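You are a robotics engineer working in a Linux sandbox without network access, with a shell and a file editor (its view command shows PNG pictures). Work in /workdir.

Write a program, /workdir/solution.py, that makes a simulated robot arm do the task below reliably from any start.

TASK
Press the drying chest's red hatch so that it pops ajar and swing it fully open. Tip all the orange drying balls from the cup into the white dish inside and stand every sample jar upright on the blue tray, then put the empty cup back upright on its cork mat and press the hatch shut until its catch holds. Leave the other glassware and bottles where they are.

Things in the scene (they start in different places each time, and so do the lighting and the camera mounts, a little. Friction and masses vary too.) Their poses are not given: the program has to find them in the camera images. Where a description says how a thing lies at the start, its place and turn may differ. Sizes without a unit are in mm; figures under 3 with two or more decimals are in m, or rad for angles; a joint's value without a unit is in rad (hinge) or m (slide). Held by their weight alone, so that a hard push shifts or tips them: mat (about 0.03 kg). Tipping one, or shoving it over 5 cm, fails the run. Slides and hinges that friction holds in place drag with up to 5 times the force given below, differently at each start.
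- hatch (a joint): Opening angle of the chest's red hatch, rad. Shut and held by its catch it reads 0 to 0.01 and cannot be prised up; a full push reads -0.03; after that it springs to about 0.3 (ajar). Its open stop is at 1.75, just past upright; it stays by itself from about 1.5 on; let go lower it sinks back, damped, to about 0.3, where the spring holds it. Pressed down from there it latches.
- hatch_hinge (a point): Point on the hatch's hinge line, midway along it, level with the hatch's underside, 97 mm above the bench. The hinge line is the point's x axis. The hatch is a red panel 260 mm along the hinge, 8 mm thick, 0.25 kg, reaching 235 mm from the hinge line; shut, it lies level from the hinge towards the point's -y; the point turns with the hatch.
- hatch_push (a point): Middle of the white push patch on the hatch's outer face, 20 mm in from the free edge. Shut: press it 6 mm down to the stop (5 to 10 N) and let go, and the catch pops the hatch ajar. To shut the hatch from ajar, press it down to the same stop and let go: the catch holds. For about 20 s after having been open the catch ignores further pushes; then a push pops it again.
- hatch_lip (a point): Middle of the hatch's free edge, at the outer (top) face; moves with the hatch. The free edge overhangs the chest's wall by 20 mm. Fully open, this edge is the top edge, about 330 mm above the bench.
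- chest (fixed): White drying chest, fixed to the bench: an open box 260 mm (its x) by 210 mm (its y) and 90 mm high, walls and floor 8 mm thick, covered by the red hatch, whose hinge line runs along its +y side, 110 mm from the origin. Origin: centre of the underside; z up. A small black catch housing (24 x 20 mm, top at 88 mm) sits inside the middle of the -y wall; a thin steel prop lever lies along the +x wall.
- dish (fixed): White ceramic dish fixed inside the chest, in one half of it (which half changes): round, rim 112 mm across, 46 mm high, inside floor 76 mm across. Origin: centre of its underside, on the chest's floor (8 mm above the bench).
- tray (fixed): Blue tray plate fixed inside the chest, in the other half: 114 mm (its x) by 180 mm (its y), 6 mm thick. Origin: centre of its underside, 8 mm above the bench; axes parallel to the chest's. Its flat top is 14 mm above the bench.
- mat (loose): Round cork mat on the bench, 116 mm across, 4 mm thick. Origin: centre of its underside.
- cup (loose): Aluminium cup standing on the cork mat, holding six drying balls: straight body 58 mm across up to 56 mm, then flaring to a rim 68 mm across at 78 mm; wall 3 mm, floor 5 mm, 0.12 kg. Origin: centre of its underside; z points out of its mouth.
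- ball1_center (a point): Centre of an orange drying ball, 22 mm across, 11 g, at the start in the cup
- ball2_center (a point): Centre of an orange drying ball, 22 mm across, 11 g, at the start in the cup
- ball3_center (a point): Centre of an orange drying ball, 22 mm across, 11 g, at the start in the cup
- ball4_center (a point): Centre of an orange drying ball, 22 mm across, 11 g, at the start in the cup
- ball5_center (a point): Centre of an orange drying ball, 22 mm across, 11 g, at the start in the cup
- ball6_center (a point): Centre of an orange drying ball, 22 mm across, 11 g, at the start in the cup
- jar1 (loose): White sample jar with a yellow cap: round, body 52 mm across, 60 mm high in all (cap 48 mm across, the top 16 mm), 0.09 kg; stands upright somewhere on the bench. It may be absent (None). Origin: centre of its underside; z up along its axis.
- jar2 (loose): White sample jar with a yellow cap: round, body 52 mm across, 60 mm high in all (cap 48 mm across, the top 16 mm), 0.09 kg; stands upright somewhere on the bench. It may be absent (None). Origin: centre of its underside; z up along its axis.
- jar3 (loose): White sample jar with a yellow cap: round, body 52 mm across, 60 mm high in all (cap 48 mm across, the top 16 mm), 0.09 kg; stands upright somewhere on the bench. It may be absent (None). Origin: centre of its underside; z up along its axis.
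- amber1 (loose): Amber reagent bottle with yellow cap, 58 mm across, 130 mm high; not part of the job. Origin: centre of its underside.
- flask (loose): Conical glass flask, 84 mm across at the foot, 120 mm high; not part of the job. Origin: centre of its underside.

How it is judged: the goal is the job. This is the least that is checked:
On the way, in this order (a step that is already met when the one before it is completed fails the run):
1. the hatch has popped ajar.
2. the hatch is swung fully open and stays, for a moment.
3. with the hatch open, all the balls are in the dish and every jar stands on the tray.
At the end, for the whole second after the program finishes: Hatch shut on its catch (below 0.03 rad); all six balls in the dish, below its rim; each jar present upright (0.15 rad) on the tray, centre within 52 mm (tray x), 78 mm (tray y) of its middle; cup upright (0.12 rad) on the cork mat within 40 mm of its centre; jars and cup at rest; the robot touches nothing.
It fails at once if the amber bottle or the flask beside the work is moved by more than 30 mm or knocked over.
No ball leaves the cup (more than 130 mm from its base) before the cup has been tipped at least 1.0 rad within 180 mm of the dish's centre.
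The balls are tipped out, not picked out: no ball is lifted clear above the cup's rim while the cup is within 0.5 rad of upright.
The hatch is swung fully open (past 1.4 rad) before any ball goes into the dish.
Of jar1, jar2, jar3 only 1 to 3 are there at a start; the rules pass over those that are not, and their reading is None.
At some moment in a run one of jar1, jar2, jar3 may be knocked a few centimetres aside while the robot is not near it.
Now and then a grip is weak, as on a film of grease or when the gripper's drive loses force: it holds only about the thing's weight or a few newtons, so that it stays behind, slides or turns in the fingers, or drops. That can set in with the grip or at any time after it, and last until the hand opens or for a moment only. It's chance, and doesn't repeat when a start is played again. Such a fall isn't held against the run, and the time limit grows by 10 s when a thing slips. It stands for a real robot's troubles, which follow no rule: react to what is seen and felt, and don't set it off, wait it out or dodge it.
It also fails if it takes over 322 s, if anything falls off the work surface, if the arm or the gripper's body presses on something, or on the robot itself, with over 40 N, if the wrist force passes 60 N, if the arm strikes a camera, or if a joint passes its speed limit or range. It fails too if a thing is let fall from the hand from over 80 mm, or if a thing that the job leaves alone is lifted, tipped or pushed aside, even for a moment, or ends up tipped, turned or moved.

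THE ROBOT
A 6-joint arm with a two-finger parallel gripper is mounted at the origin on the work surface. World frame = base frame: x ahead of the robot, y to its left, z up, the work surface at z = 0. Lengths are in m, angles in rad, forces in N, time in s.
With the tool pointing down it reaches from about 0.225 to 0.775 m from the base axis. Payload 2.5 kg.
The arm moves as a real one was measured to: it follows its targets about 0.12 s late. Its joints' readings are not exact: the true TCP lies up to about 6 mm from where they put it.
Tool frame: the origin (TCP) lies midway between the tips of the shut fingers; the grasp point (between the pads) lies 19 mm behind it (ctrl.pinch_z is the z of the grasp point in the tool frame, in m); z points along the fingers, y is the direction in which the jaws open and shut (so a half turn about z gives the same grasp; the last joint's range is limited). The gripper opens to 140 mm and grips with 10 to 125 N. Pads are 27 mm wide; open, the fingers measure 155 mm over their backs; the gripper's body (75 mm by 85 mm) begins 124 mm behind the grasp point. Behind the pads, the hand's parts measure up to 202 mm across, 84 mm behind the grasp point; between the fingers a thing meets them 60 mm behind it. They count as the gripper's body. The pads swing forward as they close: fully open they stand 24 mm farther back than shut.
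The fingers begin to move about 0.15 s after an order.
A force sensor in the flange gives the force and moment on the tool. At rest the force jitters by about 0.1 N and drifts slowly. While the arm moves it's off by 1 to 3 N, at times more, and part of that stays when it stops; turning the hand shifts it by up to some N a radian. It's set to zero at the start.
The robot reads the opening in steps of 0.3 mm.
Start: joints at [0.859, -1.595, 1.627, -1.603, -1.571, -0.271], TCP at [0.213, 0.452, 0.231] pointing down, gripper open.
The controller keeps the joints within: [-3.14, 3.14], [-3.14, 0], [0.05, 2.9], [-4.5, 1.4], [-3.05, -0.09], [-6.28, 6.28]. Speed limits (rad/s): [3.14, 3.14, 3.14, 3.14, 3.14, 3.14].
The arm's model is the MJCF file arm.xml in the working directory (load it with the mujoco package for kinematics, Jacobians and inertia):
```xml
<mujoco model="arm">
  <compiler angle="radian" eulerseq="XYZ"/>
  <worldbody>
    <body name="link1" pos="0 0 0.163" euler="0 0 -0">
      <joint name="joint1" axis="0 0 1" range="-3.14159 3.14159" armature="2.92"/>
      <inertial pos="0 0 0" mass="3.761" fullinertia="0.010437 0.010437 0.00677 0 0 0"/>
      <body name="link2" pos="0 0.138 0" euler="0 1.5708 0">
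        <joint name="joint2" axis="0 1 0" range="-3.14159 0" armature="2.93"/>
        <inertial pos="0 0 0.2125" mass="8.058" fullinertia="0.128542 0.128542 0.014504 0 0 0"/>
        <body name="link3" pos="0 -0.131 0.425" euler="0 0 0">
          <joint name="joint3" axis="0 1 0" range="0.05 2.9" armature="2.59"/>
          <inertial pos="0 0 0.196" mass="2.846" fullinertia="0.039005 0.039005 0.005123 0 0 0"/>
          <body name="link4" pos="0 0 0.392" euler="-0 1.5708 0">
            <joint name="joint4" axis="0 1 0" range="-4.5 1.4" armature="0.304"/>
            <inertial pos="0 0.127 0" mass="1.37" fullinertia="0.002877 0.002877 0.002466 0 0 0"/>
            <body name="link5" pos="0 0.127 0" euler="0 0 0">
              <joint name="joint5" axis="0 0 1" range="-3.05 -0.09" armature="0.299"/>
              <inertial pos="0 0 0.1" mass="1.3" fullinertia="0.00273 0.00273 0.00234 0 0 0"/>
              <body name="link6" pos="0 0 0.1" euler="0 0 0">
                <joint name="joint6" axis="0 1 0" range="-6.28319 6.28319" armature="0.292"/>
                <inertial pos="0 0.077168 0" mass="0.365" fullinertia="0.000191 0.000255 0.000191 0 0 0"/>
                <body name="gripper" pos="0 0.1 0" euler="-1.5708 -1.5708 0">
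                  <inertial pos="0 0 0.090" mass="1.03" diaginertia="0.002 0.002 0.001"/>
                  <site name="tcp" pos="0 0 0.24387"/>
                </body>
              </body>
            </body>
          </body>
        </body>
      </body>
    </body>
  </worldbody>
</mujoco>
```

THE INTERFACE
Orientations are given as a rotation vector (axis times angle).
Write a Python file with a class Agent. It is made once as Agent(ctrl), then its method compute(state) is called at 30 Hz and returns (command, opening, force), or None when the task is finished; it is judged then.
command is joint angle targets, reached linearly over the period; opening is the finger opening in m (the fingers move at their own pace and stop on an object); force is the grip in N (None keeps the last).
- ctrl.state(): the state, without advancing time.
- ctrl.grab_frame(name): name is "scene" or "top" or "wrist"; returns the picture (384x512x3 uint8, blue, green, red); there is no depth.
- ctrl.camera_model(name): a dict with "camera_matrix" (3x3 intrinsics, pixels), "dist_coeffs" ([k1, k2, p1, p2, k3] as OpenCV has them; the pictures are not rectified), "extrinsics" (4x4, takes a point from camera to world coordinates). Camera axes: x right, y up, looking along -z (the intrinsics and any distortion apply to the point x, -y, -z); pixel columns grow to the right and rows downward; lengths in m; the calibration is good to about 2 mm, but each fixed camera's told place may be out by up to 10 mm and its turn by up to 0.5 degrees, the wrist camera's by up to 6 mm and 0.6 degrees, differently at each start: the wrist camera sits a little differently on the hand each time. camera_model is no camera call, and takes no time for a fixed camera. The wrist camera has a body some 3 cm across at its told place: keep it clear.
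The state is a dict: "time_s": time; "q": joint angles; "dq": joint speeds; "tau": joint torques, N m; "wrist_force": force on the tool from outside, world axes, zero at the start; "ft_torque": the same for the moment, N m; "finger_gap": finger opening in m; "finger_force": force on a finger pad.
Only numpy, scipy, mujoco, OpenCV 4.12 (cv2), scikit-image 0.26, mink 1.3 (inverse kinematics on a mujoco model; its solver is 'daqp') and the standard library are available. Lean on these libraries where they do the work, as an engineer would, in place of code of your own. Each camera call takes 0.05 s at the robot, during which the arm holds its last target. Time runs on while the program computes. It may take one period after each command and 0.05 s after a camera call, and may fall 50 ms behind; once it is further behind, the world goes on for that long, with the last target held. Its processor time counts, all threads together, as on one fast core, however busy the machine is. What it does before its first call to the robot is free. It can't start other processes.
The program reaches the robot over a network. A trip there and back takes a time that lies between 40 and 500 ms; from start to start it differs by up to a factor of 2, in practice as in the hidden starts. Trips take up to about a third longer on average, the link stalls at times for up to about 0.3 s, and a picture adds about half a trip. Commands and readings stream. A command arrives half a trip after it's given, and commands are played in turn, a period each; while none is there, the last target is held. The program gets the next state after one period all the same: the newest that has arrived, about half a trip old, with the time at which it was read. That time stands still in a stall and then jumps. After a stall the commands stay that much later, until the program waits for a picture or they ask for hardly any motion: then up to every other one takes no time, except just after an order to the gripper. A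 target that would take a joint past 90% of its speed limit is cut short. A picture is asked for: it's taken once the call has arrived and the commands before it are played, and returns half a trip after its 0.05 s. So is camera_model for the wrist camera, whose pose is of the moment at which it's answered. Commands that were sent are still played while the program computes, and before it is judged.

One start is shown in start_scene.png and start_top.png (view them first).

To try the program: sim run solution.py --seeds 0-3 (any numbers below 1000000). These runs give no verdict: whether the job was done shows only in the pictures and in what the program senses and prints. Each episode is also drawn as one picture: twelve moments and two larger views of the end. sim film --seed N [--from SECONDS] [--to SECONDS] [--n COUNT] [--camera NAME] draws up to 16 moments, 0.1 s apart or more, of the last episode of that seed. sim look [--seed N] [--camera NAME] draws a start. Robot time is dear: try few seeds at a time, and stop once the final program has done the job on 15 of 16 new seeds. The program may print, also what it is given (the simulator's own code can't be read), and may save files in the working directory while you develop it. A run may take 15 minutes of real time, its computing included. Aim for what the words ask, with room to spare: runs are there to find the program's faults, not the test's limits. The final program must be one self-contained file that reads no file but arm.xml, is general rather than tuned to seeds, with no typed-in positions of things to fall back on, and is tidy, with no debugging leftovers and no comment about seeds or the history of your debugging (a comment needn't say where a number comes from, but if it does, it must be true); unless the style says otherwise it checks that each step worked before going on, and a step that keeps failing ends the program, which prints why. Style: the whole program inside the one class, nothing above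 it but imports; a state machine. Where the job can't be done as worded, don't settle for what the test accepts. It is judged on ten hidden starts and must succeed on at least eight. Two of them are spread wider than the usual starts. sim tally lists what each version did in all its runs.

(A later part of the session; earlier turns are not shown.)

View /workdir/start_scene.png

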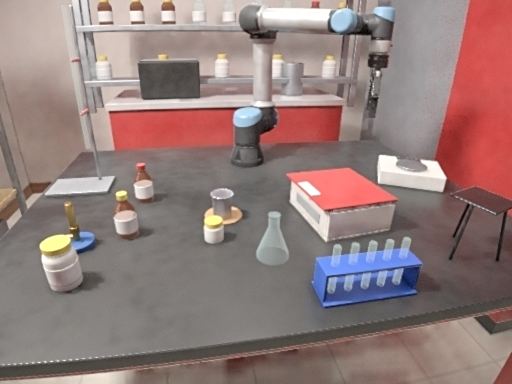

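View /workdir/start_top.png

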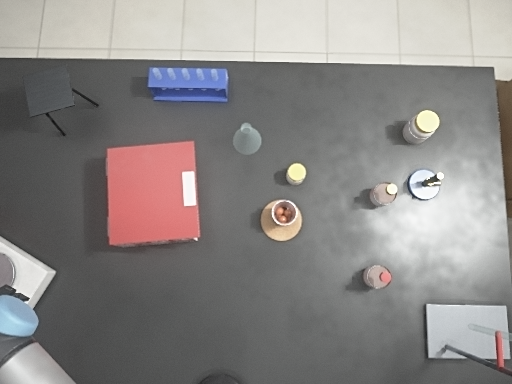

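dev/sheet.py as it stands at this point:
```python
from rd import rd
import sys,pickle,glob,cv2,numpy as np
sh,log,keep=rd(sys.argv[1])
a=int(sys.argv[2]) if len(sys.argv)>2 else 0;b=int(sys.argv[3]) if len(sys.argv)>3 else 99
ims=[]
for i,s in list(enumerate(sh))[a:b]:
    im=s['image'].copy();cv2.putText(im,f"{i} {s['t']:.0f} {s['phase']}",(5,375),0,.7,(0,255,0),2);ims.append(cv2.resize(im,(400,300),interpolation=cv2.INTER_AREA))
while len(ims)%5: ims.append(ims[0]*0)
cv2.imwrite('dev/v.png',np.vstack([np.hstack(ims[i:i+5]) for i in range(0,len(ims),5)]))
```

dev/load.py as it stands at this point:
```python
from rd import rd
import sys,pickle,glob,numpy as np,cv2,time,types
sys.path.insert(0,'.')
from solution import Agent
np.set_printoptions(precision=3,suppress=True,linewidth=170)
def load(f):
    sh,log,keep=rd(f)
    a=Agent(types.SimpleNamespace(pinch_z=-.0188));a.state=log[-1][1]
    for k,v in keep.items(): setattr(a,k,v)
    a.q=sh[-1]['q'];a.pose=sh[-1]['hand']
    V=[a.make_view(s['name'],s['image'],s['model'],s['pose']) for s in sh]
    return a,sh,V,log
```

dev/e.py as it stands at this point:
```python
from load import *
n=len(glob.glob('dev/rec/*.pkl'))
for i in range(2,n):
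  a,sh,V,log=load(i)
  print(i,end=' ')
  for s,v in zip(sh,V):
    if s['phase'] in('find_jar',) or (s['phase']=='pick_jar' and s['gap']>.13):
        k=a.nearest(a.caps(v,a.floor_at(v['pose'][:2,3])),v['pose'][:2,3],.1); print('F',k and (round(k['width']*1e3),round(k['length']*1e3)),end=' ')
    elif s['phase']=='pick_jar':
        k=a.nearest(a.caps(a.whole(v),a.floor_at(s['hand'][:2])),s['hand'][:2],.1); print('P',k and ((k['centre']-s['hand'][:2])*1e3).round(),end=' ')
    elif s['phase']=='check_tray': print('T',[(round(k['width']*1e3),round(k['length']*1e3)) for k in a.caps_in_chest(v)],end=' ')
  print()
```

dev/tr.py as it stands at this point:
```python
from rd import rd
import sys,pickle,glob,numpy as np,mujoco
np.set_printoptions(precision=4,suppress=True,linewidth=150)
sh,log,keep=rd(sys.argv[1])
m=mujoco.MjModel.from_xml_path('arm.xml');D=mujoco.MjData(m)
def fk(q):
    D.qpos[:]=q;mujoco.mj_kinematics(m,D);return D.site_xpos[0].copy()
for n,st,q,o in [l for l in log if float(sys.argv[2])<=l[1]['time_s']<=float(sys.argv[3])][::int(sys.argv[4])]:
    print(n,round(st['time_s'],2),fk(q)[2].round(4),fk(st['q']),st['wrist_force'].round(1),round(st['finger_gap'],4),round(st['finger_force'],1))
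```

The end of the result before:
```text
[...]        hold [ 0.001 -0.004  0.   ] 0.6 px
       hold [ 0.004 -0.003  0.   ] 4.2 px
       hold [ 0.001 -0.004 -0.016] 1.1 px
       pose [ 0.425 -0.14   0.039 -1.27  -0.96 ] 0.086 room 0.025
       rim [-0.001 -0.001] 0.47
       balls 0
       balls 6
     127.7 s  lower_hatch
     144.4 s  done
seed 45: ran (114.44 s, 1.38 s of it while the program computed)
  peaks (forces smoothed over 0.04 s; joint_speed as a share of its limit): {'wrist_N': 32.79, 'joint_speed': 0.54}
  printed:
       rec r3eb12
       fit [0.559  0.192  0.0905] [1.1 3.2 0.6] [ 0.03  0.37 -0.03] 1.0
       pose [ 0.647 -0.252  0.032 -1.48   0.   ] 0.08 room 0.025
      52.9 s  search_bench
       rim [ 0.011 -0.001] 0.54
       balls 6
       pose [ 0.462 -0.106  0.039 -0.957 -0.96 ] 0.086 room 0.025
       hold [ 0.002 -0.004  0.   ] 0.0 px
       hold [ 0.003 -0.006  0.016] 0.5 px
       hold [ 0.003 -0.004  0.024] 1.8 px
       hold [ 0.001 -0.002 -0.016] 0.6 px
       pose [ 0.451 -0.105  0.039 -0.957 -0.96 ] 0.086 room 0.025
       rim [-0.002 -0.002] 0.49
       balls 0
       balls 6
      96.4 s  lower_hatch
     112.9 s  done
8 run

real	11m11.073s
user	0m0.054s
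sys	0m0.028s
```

```bash
cd /workdir; python dev/sheet.py r921c2 13 28; cp dev/v.png dev/v1.png; cat > dev/e.py <<'E'
from load import *
out=[]
for f in ['re84f9','r96aac','r3a161','r8ec36','r23c4e','r921c2','rafea1','r3eb12']:
  a,sh,V,log=load(f)
  v=[v for s,v in zip(sh,V) if s['phase']=='check_dish'][0]
  t=np.arange(-.06,.06,.0005);g=np.stack(np.broadcast_arrays(a.dish[0]+t,a.dish[1]+t[:,None],.024),-1)
  im=a.sample(v,v['image'],g);m=a.sample(v,np.uint8(a.colour(v,(4,19),85,50))*255,g);S=a.sample(v,v['hsv'][...,1].copy(),g)
  out.append(np.vstack([im,np.dstack([m]*3),np.dstack([S]*3)]))
  F=np.array([np.linalg.norm(l[1]['wrist_force']-log[max(i-90,0)][1]['wrist_force']) for i,l in enumerate(log)])
  print(f,{p:round(F[[l[0]==p for l in log]].max()) for p in dict.fromkeys(l[0] for l in log)})
cv2.imwrite('dev/v.png',np.hstack(out))
E
python dev/e.py
```

View /workdir/dev/v.png

View /workdir/dev/v1.png

```text
re84f9 {'find_chest': 6, 'survey_bench': 5, 'pop_hatch': 33, 'swing_hatch': 34, 'survey_chest': 4, 'check_tray': 14, 'find_jar': 13, 'pick_jar': 4, 'place_jar': 15, 'search_bench': 5, 'check_cup': 12, 'pick_cup': 5, 'pour': 41, 'return_cup': 30, 'check_dish': 7}
r96aac {'find_chest': 7, 'survey_bench': 5, 'pop_hatch': 36, 'swing_hatch': 36, 'survey_chest': 4, 'check_tray': 19, 'find_jar': 5, 'pick_jar': 7, 'place_jar': 19, 'check_cup': 18, 'pick_cup': 13, 'pour': 33, 'return_cup': 19, 'check_dish': 8, 'lower_hatch': 4, 'latch_hatch': 35}
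r3a161 {'find_chest': 7, 'survey_bench': 7, 'pop_hatch': 33, 'swing_hatch': 34, 'survey_chest': 5, 'check_tray': 14, 'find_jar': 4, 'pick_jar': 4, 'place_jar': 17, 'search_bench': 16, 'check_cup': 7, 'pick_cup': 5, 'pour': 29, 'return_cup': 20, 'check_dish': 4, 'lower_hatch': 4, 'latch_hatch': 33}
r8ec36 {'find_chest': 5, 'survey_bench': 4, 'pop_hatch': 34, 'swing_hatch': 36, 'survey_chest': 4, 'check_tray': 13, 'find_jar': 13, 'pick_jar': 14, 'place_jar': 15, 'check_cup': 15, 'pick_cup': 4, 'pour': 47, 'return_cup': 31, 'check_dish': 3, 'lower_hatch': 5, 'latch_hatch': 33}
r23c4e {'find_chest': 4, 'survey_bench': 4, 'pop_hatch': 33, 'swing_hatch': 34, 'survey_chest': 4, 'check_tray': 15, 'find_jar': 6, 'pick_jar': 9, 'place_jar': 15, 'check_cup': 15, 'pick_cup': 4, 'pour': 43, 'return_cup': 28, 'check_dish': 5, 'lower_hatch': 4}
r921c2 {'find_chest': 4, 'survey_bench': 4, 'pop_hatch': 34, 'swing_hatch': 34, 'survey_chest': 4, 'check_tray': 17, 'find_jar': 13, 'pick_jar': 9, 'place_jar': 20, 'search_bench': 15, 'check_cup': 10, 'pick_cup': 4, 'pour': 38, 'return_cup': 27, 'check_dish': 7, 'lower_hatch': 4, 'latch_hatch': 33}
rafea1 {'find_chest': 3, 'survey_bench': 5, 'pop_hatch': 33, 'swing_hatch': 33, 'survey_chest': 3, 'check_tray': 20, 'find_jar': 18, 'pick_jar': 11, 'place_jar': 20, 'check_cup': 18, 'pick_cup': 3, 'pour': 41, 'return_cup': 30, 'check_dish': 4, 'lower_hatch': 4, 'latch_hatch': 33}
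r3eb12 {'find_chest': 5, 'survey_bench': 5, 'pop_hatch': 33, 'swing_hatch': 33, 'survey_chest': 4, 'check_tray': 11, 'find_jar': 5, 'pick_jar': 7, 'place_jar': 16, 'search_bench': 15, 'check_cup': 12, 'pick_cup': 9, 'pour': 36, 'return_cup': 26, 'check_dish': 5, 'lower_hatch': 4, 'latch_hatch': 32}
```

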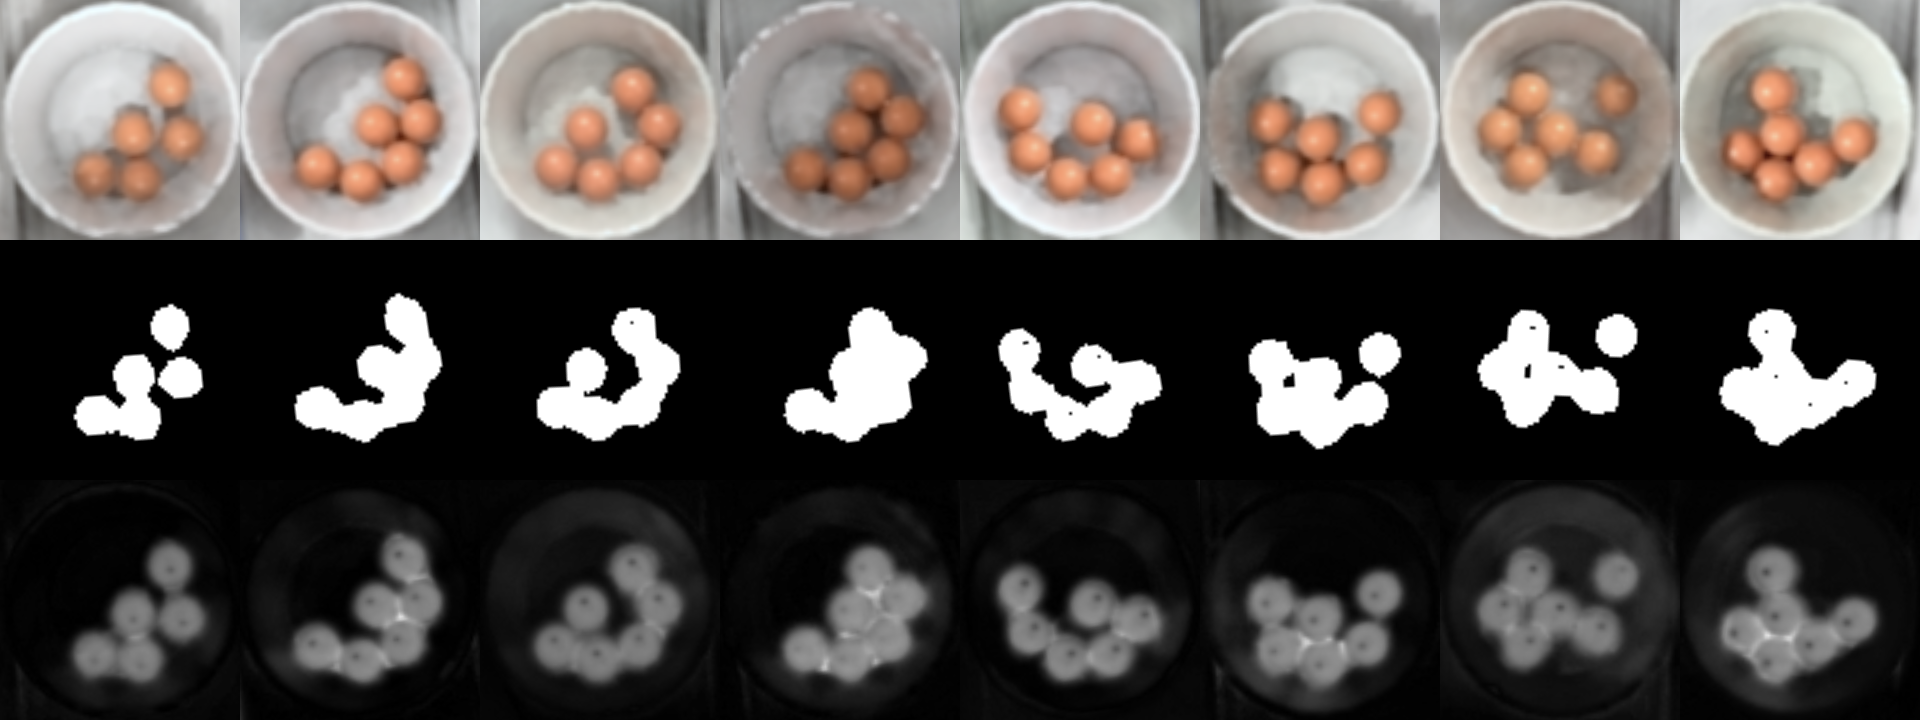

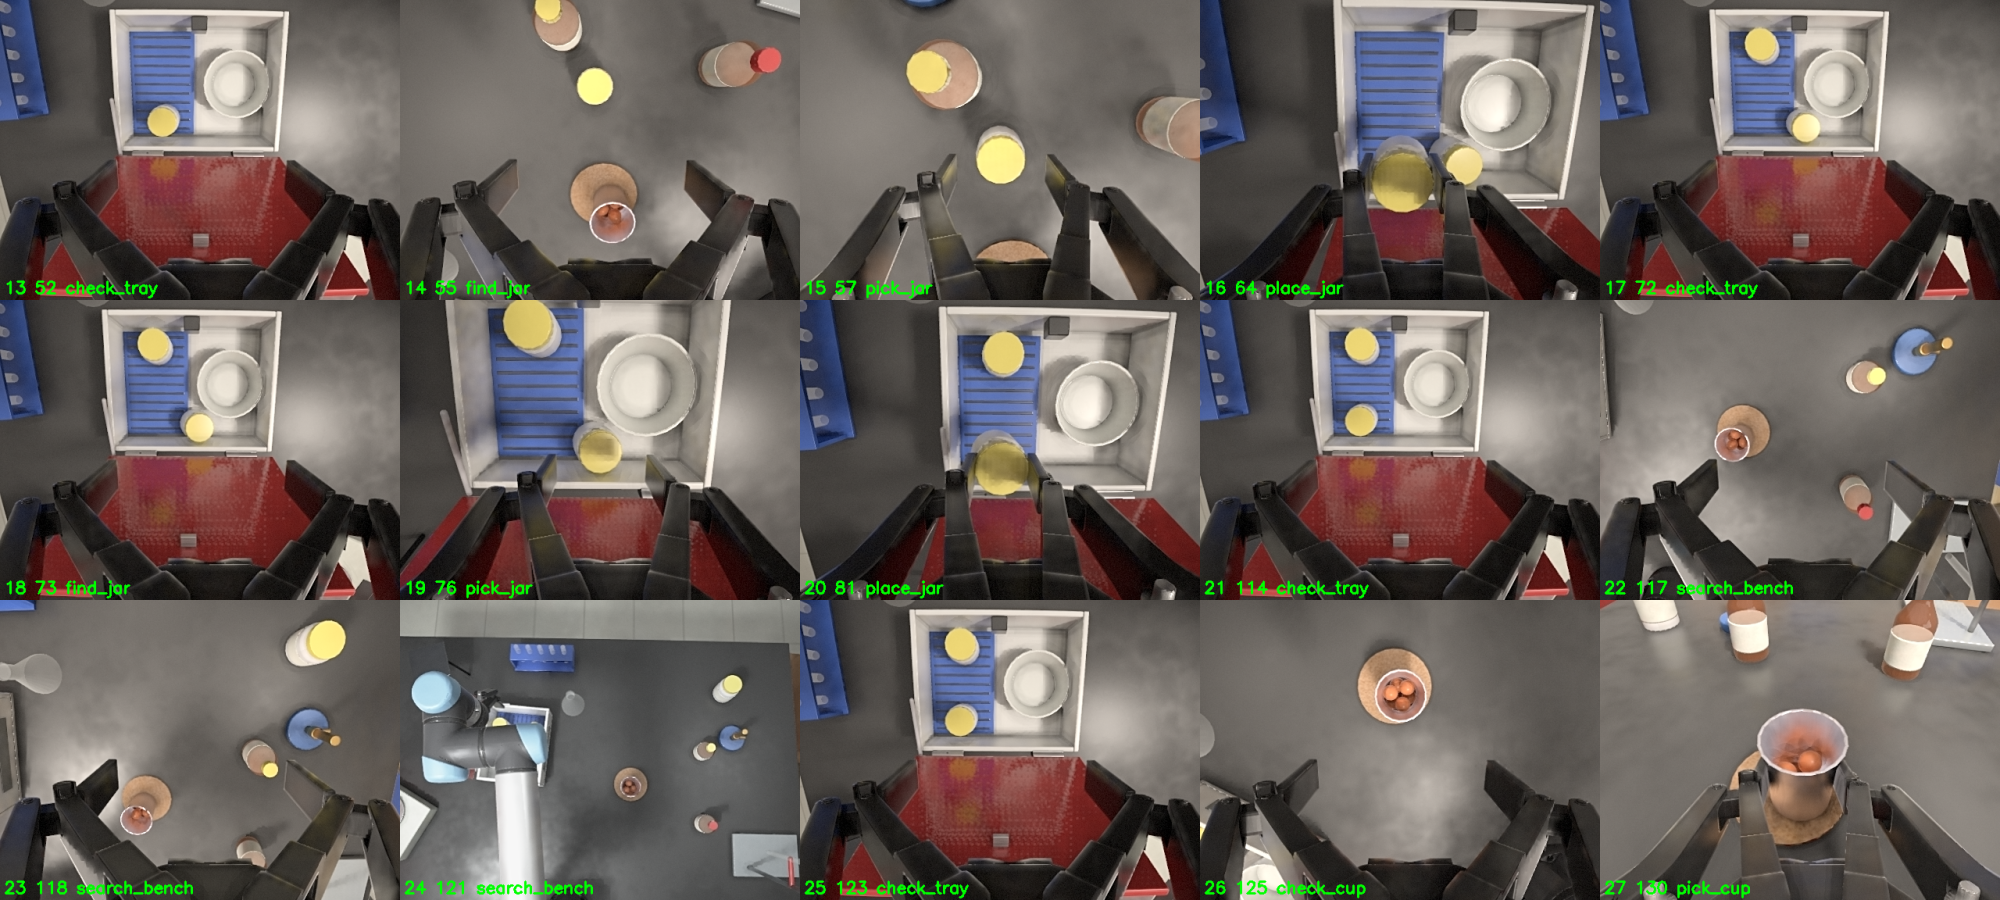

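```bash
cd /workdir; python dev/tr.py r921c2 82 112 40 | cut -c1-110; python - <<'E'
import sys;sys.path.insert(0,'dev')
from load import *
a,sh,V,log=load('re84f9')
for l in [l for l in log if l[0] in('pour','return_cup')][150:480:8]:
    T=a.tool_frame(l[1]['q']);g=a.grasp_point(l[1]['q'])
    print(round(l[1]['time_s'],1),'tip',round(np.arcsin(-T[2,0])+.96,2),a.to_chest(g[:2]),g[2].round(3),(l[1]['wrist_force']@a.chest_frame()[:3,:3]).round(1),l[1]['ft_torque'].round(2))
E
sim film --seed 13 --from 99 --to 104 --n 16 --camera wrist
```

```text
place_jar 82.01 0.0961 [0.6172 0.2505 0.1313] [ 0.8 -1.3 -0. ] 0.0472 28.6
place_jar 83.34 0.0612 [0.6177 0.2508 0.0627] [-2.6 -1.3 16.7] 0.0472 26.4
place_jar 84.68 0.0612 [0.6177 0.2508 0.0627] [-2.4 -1.4 16.8] 0.0472 26.4
place_jar 86.01 0.0615 [0.6176 0.2508 0.0628] [-1.7 -1.4 14.6] 0.0472 26.4
place_jar 87.35 0.0615 [0.6176 0.2508 0.0628] [-1.5 -1.3 14.5] 0.0472 26.4
place_jar 88.67 0.0615 [0.6176 0.2508 0.0628] [-1.6 -1.2 14.4] 0.0472 26.4
place_jar 89.99 0.0615 [0.6176 0.2508 0.0628] [-1.7 -1.5 14.5] 0.0472 26.4
place_jar 91.33 0.0615 [0.6176 0.2508 0.0628] [-1.7 -1.3 14.3] 0.0472 26.4
place_jar 92.67 0.0615 [0.6176 0.2508 0.0628] [-1.5 -1.2 14.4] 0.0472 26.4
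place_jar 94.02 0.0615 [0.6176 0.2508 0.0628] [-1.8 -1.3 14.1] 0.0472 26.4
place_jar 95.33 0.0615 [0.6176 0.2508 0.0628] [-1.6 -1.2 14.1] 0.0472 26.4
place_jar 96.66 0.0615 [0.6176 0.2508 0.0628] [-1.7 -1.3 14.3] 0.0472 26.4
place_jar 98.02 0.0615 [0.6176 0.2508 0.0628] [-1.7 -1.2 14.1] 0.0472 26.4
place_jar 99.34 0.0615 [0.6176 0.2508 0.0628] [-1.6 -1.5 14.6] 0.0472 26.4
place_jar 100.67 0.0615 [0.6176 0.2508 0.0628] [-1.7 -1.3 14.2] 0.0472 26.4
place_jar 101.92 0.0615 [0.6176 0.2508 0.0628] [-1.6 -1.5 14.2] 0.0472 26.4
place_jar 103.34 0.0615 [0.6176 0.2508 0.0628] [-1.7 -1.5 14.2] 0.0472 26.4
place_jar 104.67 0.0615 [0.6176 0.2508 0.0628] [-1.7 -1.4 14.3] 0.0472 26.4
place_jar 106.02 0.0615 [0.6176 0.2508 0.0628] [-1.5 -1.4 14.4] 0.0472 26.4
place_jar 107.34 0.0615 [0.6176 0.2508 0.0628] [-1.9 -1.3 14.5] 0.0472 26.4
place_jar 108.65 0.0615 [0.6176 0.2508 0.0628] [-1.9 -1.5 14.5] 0.0472 26.4
place_jar 109.99 0.0615 [0.6176 0.2508 0.0628] [-1.8 -1.4 14.4] 0.0472 26.4
place_jar 111.35 0.0805 [0.6171 0.2505 0.0617] [ 1.2 -1.4 -0.1] 0.0639 0.0
97.2 tip 0.69 [-0.065 -0.001] 0.157 [ 3.6  1.3 -2.4] [ 0.65 -0.09 -0.11]
97.4 tip 0.81 [-0.065  0.024] 0.135 [ 4.3  1.3 -0.9] [ 0.38 -0.05 -0.13]
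97.7 tip 0.91 [-0.065  0.047] 0.116 [ 3.7  0.3 -2.1] [ 0.11 -0.04 -0.12]
97.9 tip 1.02 [-0.064  0.062] 0.1 [ -2.3 -31.7  17.8] [-9.6   3.01  0.23]
98.2 tip 1.07 [-0.064  0.062] 0.099 [  3.4 -18.7   4.2] [-6.18  0.75 -0.01]
98.5 tip 1.08 [-0.064  0.062] 0.099 [  3.9 -17.9   4. ] [-6.04  0.5  -0.07]
98.8 tip 1.14 [-0.064  0.062] 0.099 [  4.8 -12.6   1. ] [-4.36  0.21 -0.12]
99.0 tip 1.2 [-0.064  0.062] 0.098 [ 4.9 -5.1 -0.3] [-2.19  0.13 -0.13]
99.3 tip 1.27 [-0.065  0.061] 0.098 [ 4.1 -0.1 -1.7] [-0.77  0.08 -0.11]
99.6 tip 1.33 [-0.065  0.06 ] 0.098 [ 4.  -0.9 -1.3] [-0.9   0.1  -0.12]
99.8 tip 1.4 [-0.065  0.058] 0.098 [ 4.6 -0.4 -1.3] [-1.07  0.13 -0.11]
100.1 tip 1.46 [-0.065  0.056] 0.097 [ 4.3 -0.9 -1.9] [-1.22  0.13 -0.12]
100.3 tip 1.52 [-0.065  0.055] 0.097 [ 4.7 -0.9 -1.6] [-1.33  0.15 -0.12]
100.6 tip 1.6 [-0.065  0.052] 0.098 [ 3.6 -1.1 -1.5] [-1.45  0.16 -0.1 ]
100.9 tip 1.66 [-0.065  0.05 ] 0.1 [ 3.9 -1.3 -2.3] [-1.55  0.19 -0.09]
101.2 tip 1.73 [-0.065  0.047] 0.103 [ 4.2 -1.5 -1.6] [-1.61  0.19 -0.09]
101.4 tip 1.8 [-0.065  0.044] 0.106 [ 3.8 -2.  -2.2] [-1.7   0.2  -0.08]
101.7 tip 1.85 [-0.065  0.042] 0.107 [ 4.3 -1.9 -2.2] [-1.81  0.22 -0.08]
102.0 tip 1.88 [-0.065  0.041] 0.108 [ 4.3 -1.5 -2.5] [-1.82  0.22 -0.08]
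102.2 tip 1.88 [-0.065  0.041] 0.108 [ 4.  -1.7 -2.4] [-1.81  0.23 -0.08]
102.5 tip 1.88 [-0.065  0.041] 0.108 [ 4.4 -1.8 -2.5] [-1.81  0.22 -0.08]
102.7 tip 1.88 [-0.065  0.041] 0.108 [ 4.  -1.6 -2.6] [-1.82  0.23 -0.08]
103.0 tip 1.84 [-0.065  0.042] 0.107 [ 3.7 -2.5 -2.1] [-1.85  0.21 -0.09]
103.3 tip 1.64 [-0.065  0.051] 0.099 [ 3.8 -2.  -0.5] [-1.42  0.16 -0.1 ]
103.6 tip 1.4 [-0.065  0.058] 0.097 [ 3.3 -1.1 -1.2] [-0.99  0.11 -0.11]
103.8 tip 1.16 [-0.064  0.062] 0.098 [  3.4 -13.9   8.3] [-3.99  0.73  0.09]
104.1 tip 0.96 [-0.065  0.058] 0.107 [ 3.7  2.3 -2.1] [ 0.22  0.01 -0.13]
104.3 tip 0.82 [-0.065  0.027] 0.133 [ 4.8  0.8 -1. ] [ 0.27 -0.04 -0.14]
104.6 tip 0.69 [-0.065 -0.001] 0.158 [ 4.1  2.1 -1. ] [ 0.58 -0.08 -0.12]
104.9 tip 0.61 [-0.065 -0.018] 0.173 [ 3.9  2.1 -1.4] [ 0.77 -0.1  -0.1 ]
105.2 tip 0.59 [-0.065 -0.023] 0.174 [ 4.9  2.7 -1.2] [ 0.96 -0.17 -0.11]
105.4 tip 0.48 [-0.072 -0.072] 0.175 [ 4.4  1.8 -2.3] [ 1.13 -0.09 -0.09]
105.7 tip 0.28 [-0.087 -0.165] 0.177 [ 3.9  3.5 -2.4] [ 1.44  0.21 -0.07]
105.9 tip 0.13 [-0.098 -0.233] 0.178 [ 1.2  2.2 -2.8] [ 1.6   0.55 -0.15]
106.2 tip 0.02 [-0.107 -0.283] 0.179 [ 2.   2.4 -3.4] [ 1.67  0.76 -0.17]
106.4 tip 0.0 [-0.108 -0.289] 0.18 [ 2.9  3.5 -2.7] [ 1.75  0.75 -0.09]
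107.2 tip 0.0 [-0.108 -0.289] 0.18 [ 3.   3.6 -2.4] [ 1.74  0.73 -0.07]
107.5 tip 0.0 [-0.108 -0.289] 0.18 [ 3.2  3.8 -2.4] [ 1.75  0.72 -0.05]
107.8 tip 0.0 [-0.113 -0.288] 0.18 [ 2.5  3.7 -3.2] [ 1.74  0.75 -0.08]
108.0 tip 0.0 [-0.116 -0.287] 0.18 [ 2.6  3.5 -3. ] [ 1.74  0.74 -0.07]
108.3 tip 0.0 [-0.116 -0.287] 0.172 [ 2.7  3.7 -1.8] [ 1.67  0.7  -0.07]
108.5 tip 0.0 [-0.116 -0.287] 0.148 [ 3.2  3.7 -2.7] [ 1.74  0.74 -0.07]
picture: /workdir/pics/part_5_13.png
```

View /workdir/pics/part_5_13.png

```bash
cd /workdir; python dev/sheet.py re84f9 26 31
```

View /workdir/dev/v.png

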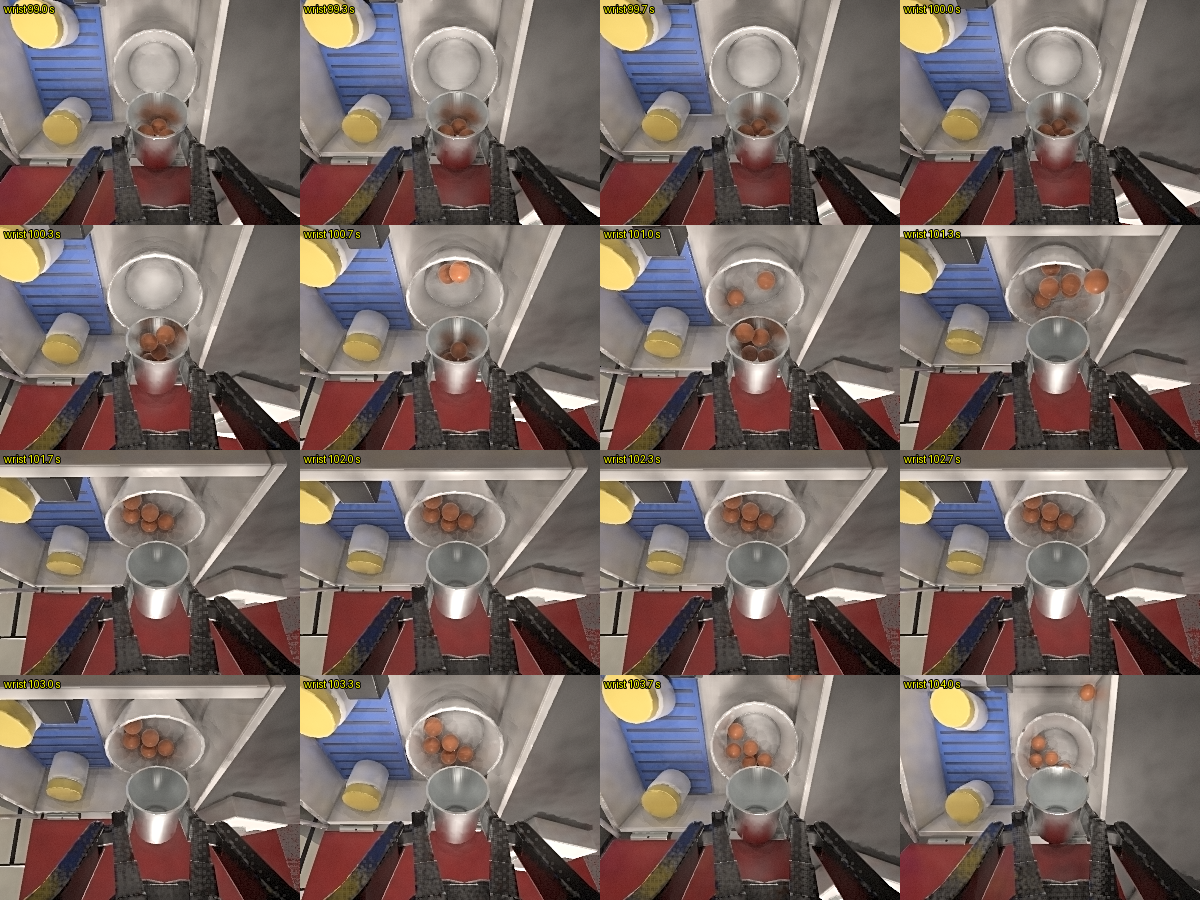

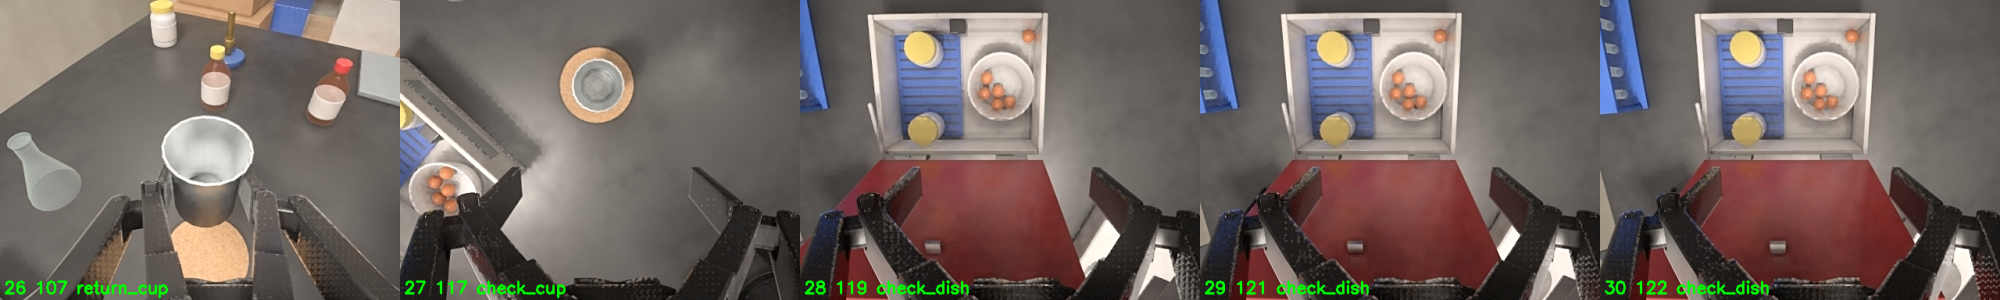

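```bash
cd /workdir; cat > dev/poursim.py <<'E'
import mujoco,numpy as np,sys
from multiprocessing import Pool
from scipy.spatial.transform import Rotation as R
def ring(r0,z0,r1,z1,th,n):
    s=''
    for k in range(n):
        a=2*np.pi*k/n;L=np.hypot(r1-r0,z1-z0);t=np.arctan2(r1-r0,z1-z0);r=(r0+r1)/2
        q=R.from_euler('ZY',(a,t)).as_quat(scalar_first=True)
        s+=f'<geom type="box" size="{th/2} {max(r0,r1)*np.tan(np.pi/n)*1.05} {L/2}" pos="{r*np.cos(a)} {r*np.sin(a)} {(z0+z1)/2}" quat="{" ".join(map(str,q))}"/>'
    return s
def run(arg):
    seed,(lipy,low,rate,hold)=arg; g=np.random.default_rng(seed)
    mu=g.uniform(.3,.9);roll=g.uniform(.0001,.0006);damp=g.uniform(.5,1);ph=g.uniform(0,6.28)
    balls=''.join(f'<body pos="{.0135*np.cos(ph+k*2.094+(k//3)*1.047)} {.0135*np.sin(ph+k*2.094+(k//3)*1.047)} {.2+.017+.02*(k//3)}"><freejoint/><geom size=".011" mass=".011" condim="6"/></body>' for k in range(6))
    m=mujoco.MjModel.from_xml_string(f'''<mujoco><option timestep=".002" cone="elliptic"/><default><geom friction="{mu} .003 {roll}" solref=".006 {damp}"/></default><worldbody>
    <geom type="plane" size="1 1 1" pos="0 0 .008"/><geom type="cylinder" size=".042 .0025" pos="0 0 .0105"/>{ring(.040,.012,.0545,.054,.004,20)}
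    <body mocap="true" pos="0 0 .2"><geom type="cylinder" size=".028 .0025" pos="0 0 .0025"/>{ring(.0275,0,.0275,.056,.003,16)}{ring(.0275,.056,.0325,.078,.003,16)}</body>{balls}</worldbody></mujoco>''')
    d=mujoco.MjData(m);ez=g.normal(0,.001)
    def pose(t):
        y=min(lipy,.089-.078*np.sin(t)-.063*max(np.cos(t),0))
        z=.054+low+ez+max(0,(.056-y)/np.tan(t)); r=R.from_euler('y',t)
        return np.array([-y,0,z])-r.apply((.034,0,.078)),r.as_quat(scalar_first=True)
    ts=np.r_[np.arange(1.,1.35,.3*.002),np.arange(1.35,1.8,rate*.002),np.full(700,1.8)]
    p,q=pose(1.);r=R.from_euler('y',1.)
    for k in range(6): d.qpos[7*k:7*k+3]=p+r.apply(d.qpos[7*k:7*k+3]-(0,0,.2))
    G=np.linspace(1,1.8,200);P=np.array([np.r_[pose(t)] for t in G]);PP=np.array([np.interp(ts,G,c) for c in P.T]).T
    landed=np.zeros(6,bool);top=0
    for row in np.r_[np.tile(PP[0],(200,1)),PP]:
        d.mocap_pos[0]=row[:3];d.mocap_quat[0]=row[3:];mujoco.mj_step(m,d)
        z=d.qpos[2::7];landed|=z<.035;top=max(top,(z*landed).max())
    B=d.qpos.reshape(6,7)
    return top,np.any((np.hypot(B[:,0],B[:,1])>.05)|(B[:,2]>.05))
with Pool(4) as p:
    for cfg in [(.01,.009,.25,0),(.01,0,.25,0),(.01,0,.1,0),(.01,-.002,.06,0),(0,0,.1,0),(-.01,0,.1,0),(-.018,0,.1,0),(-.01,0,.25,0)]:
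        r=np.array(p.map(run,[(s,cfg) for s in range(160)]));print(cfg,'rebound',np.percentile(r[:,0],[50,90,98]).round(4),'out',r[:,1].sum(),flush=True)
E
time python dev/poursim.py
```

```text
(0.01, 0.009, 0.25, 0) rebound [0.035 0.035 0.035] out 0.0
(0.01, 0, 0.25, 0) rebound [0.035 0.035 0.035] out 0.0
(0.01, 0, 0.1, 0) rebound [0.035 0.035 0.035] out 0.0
(0.01, -0.002, 0.06, 0) rebound [0.035 0.035 0.035] out 0.0
(0, 0, 0.1, 0) rebound [0.035 0.035 0.035] out 0.0
(-0.01, 0, 0.1, 0) rebound [0.0349 0.035  0.035 ] out 20.0
(-0.018, 0, 0.1, 0) rebound [0.0349 0.035  0.035 ] out 9.0
(-0.01, 0, 0.25, 0) rebound [0.0349 0.035  0.035 ] out 28.0

real	2m18.810s
user	8m8.585s
sys	0m0.346s
```

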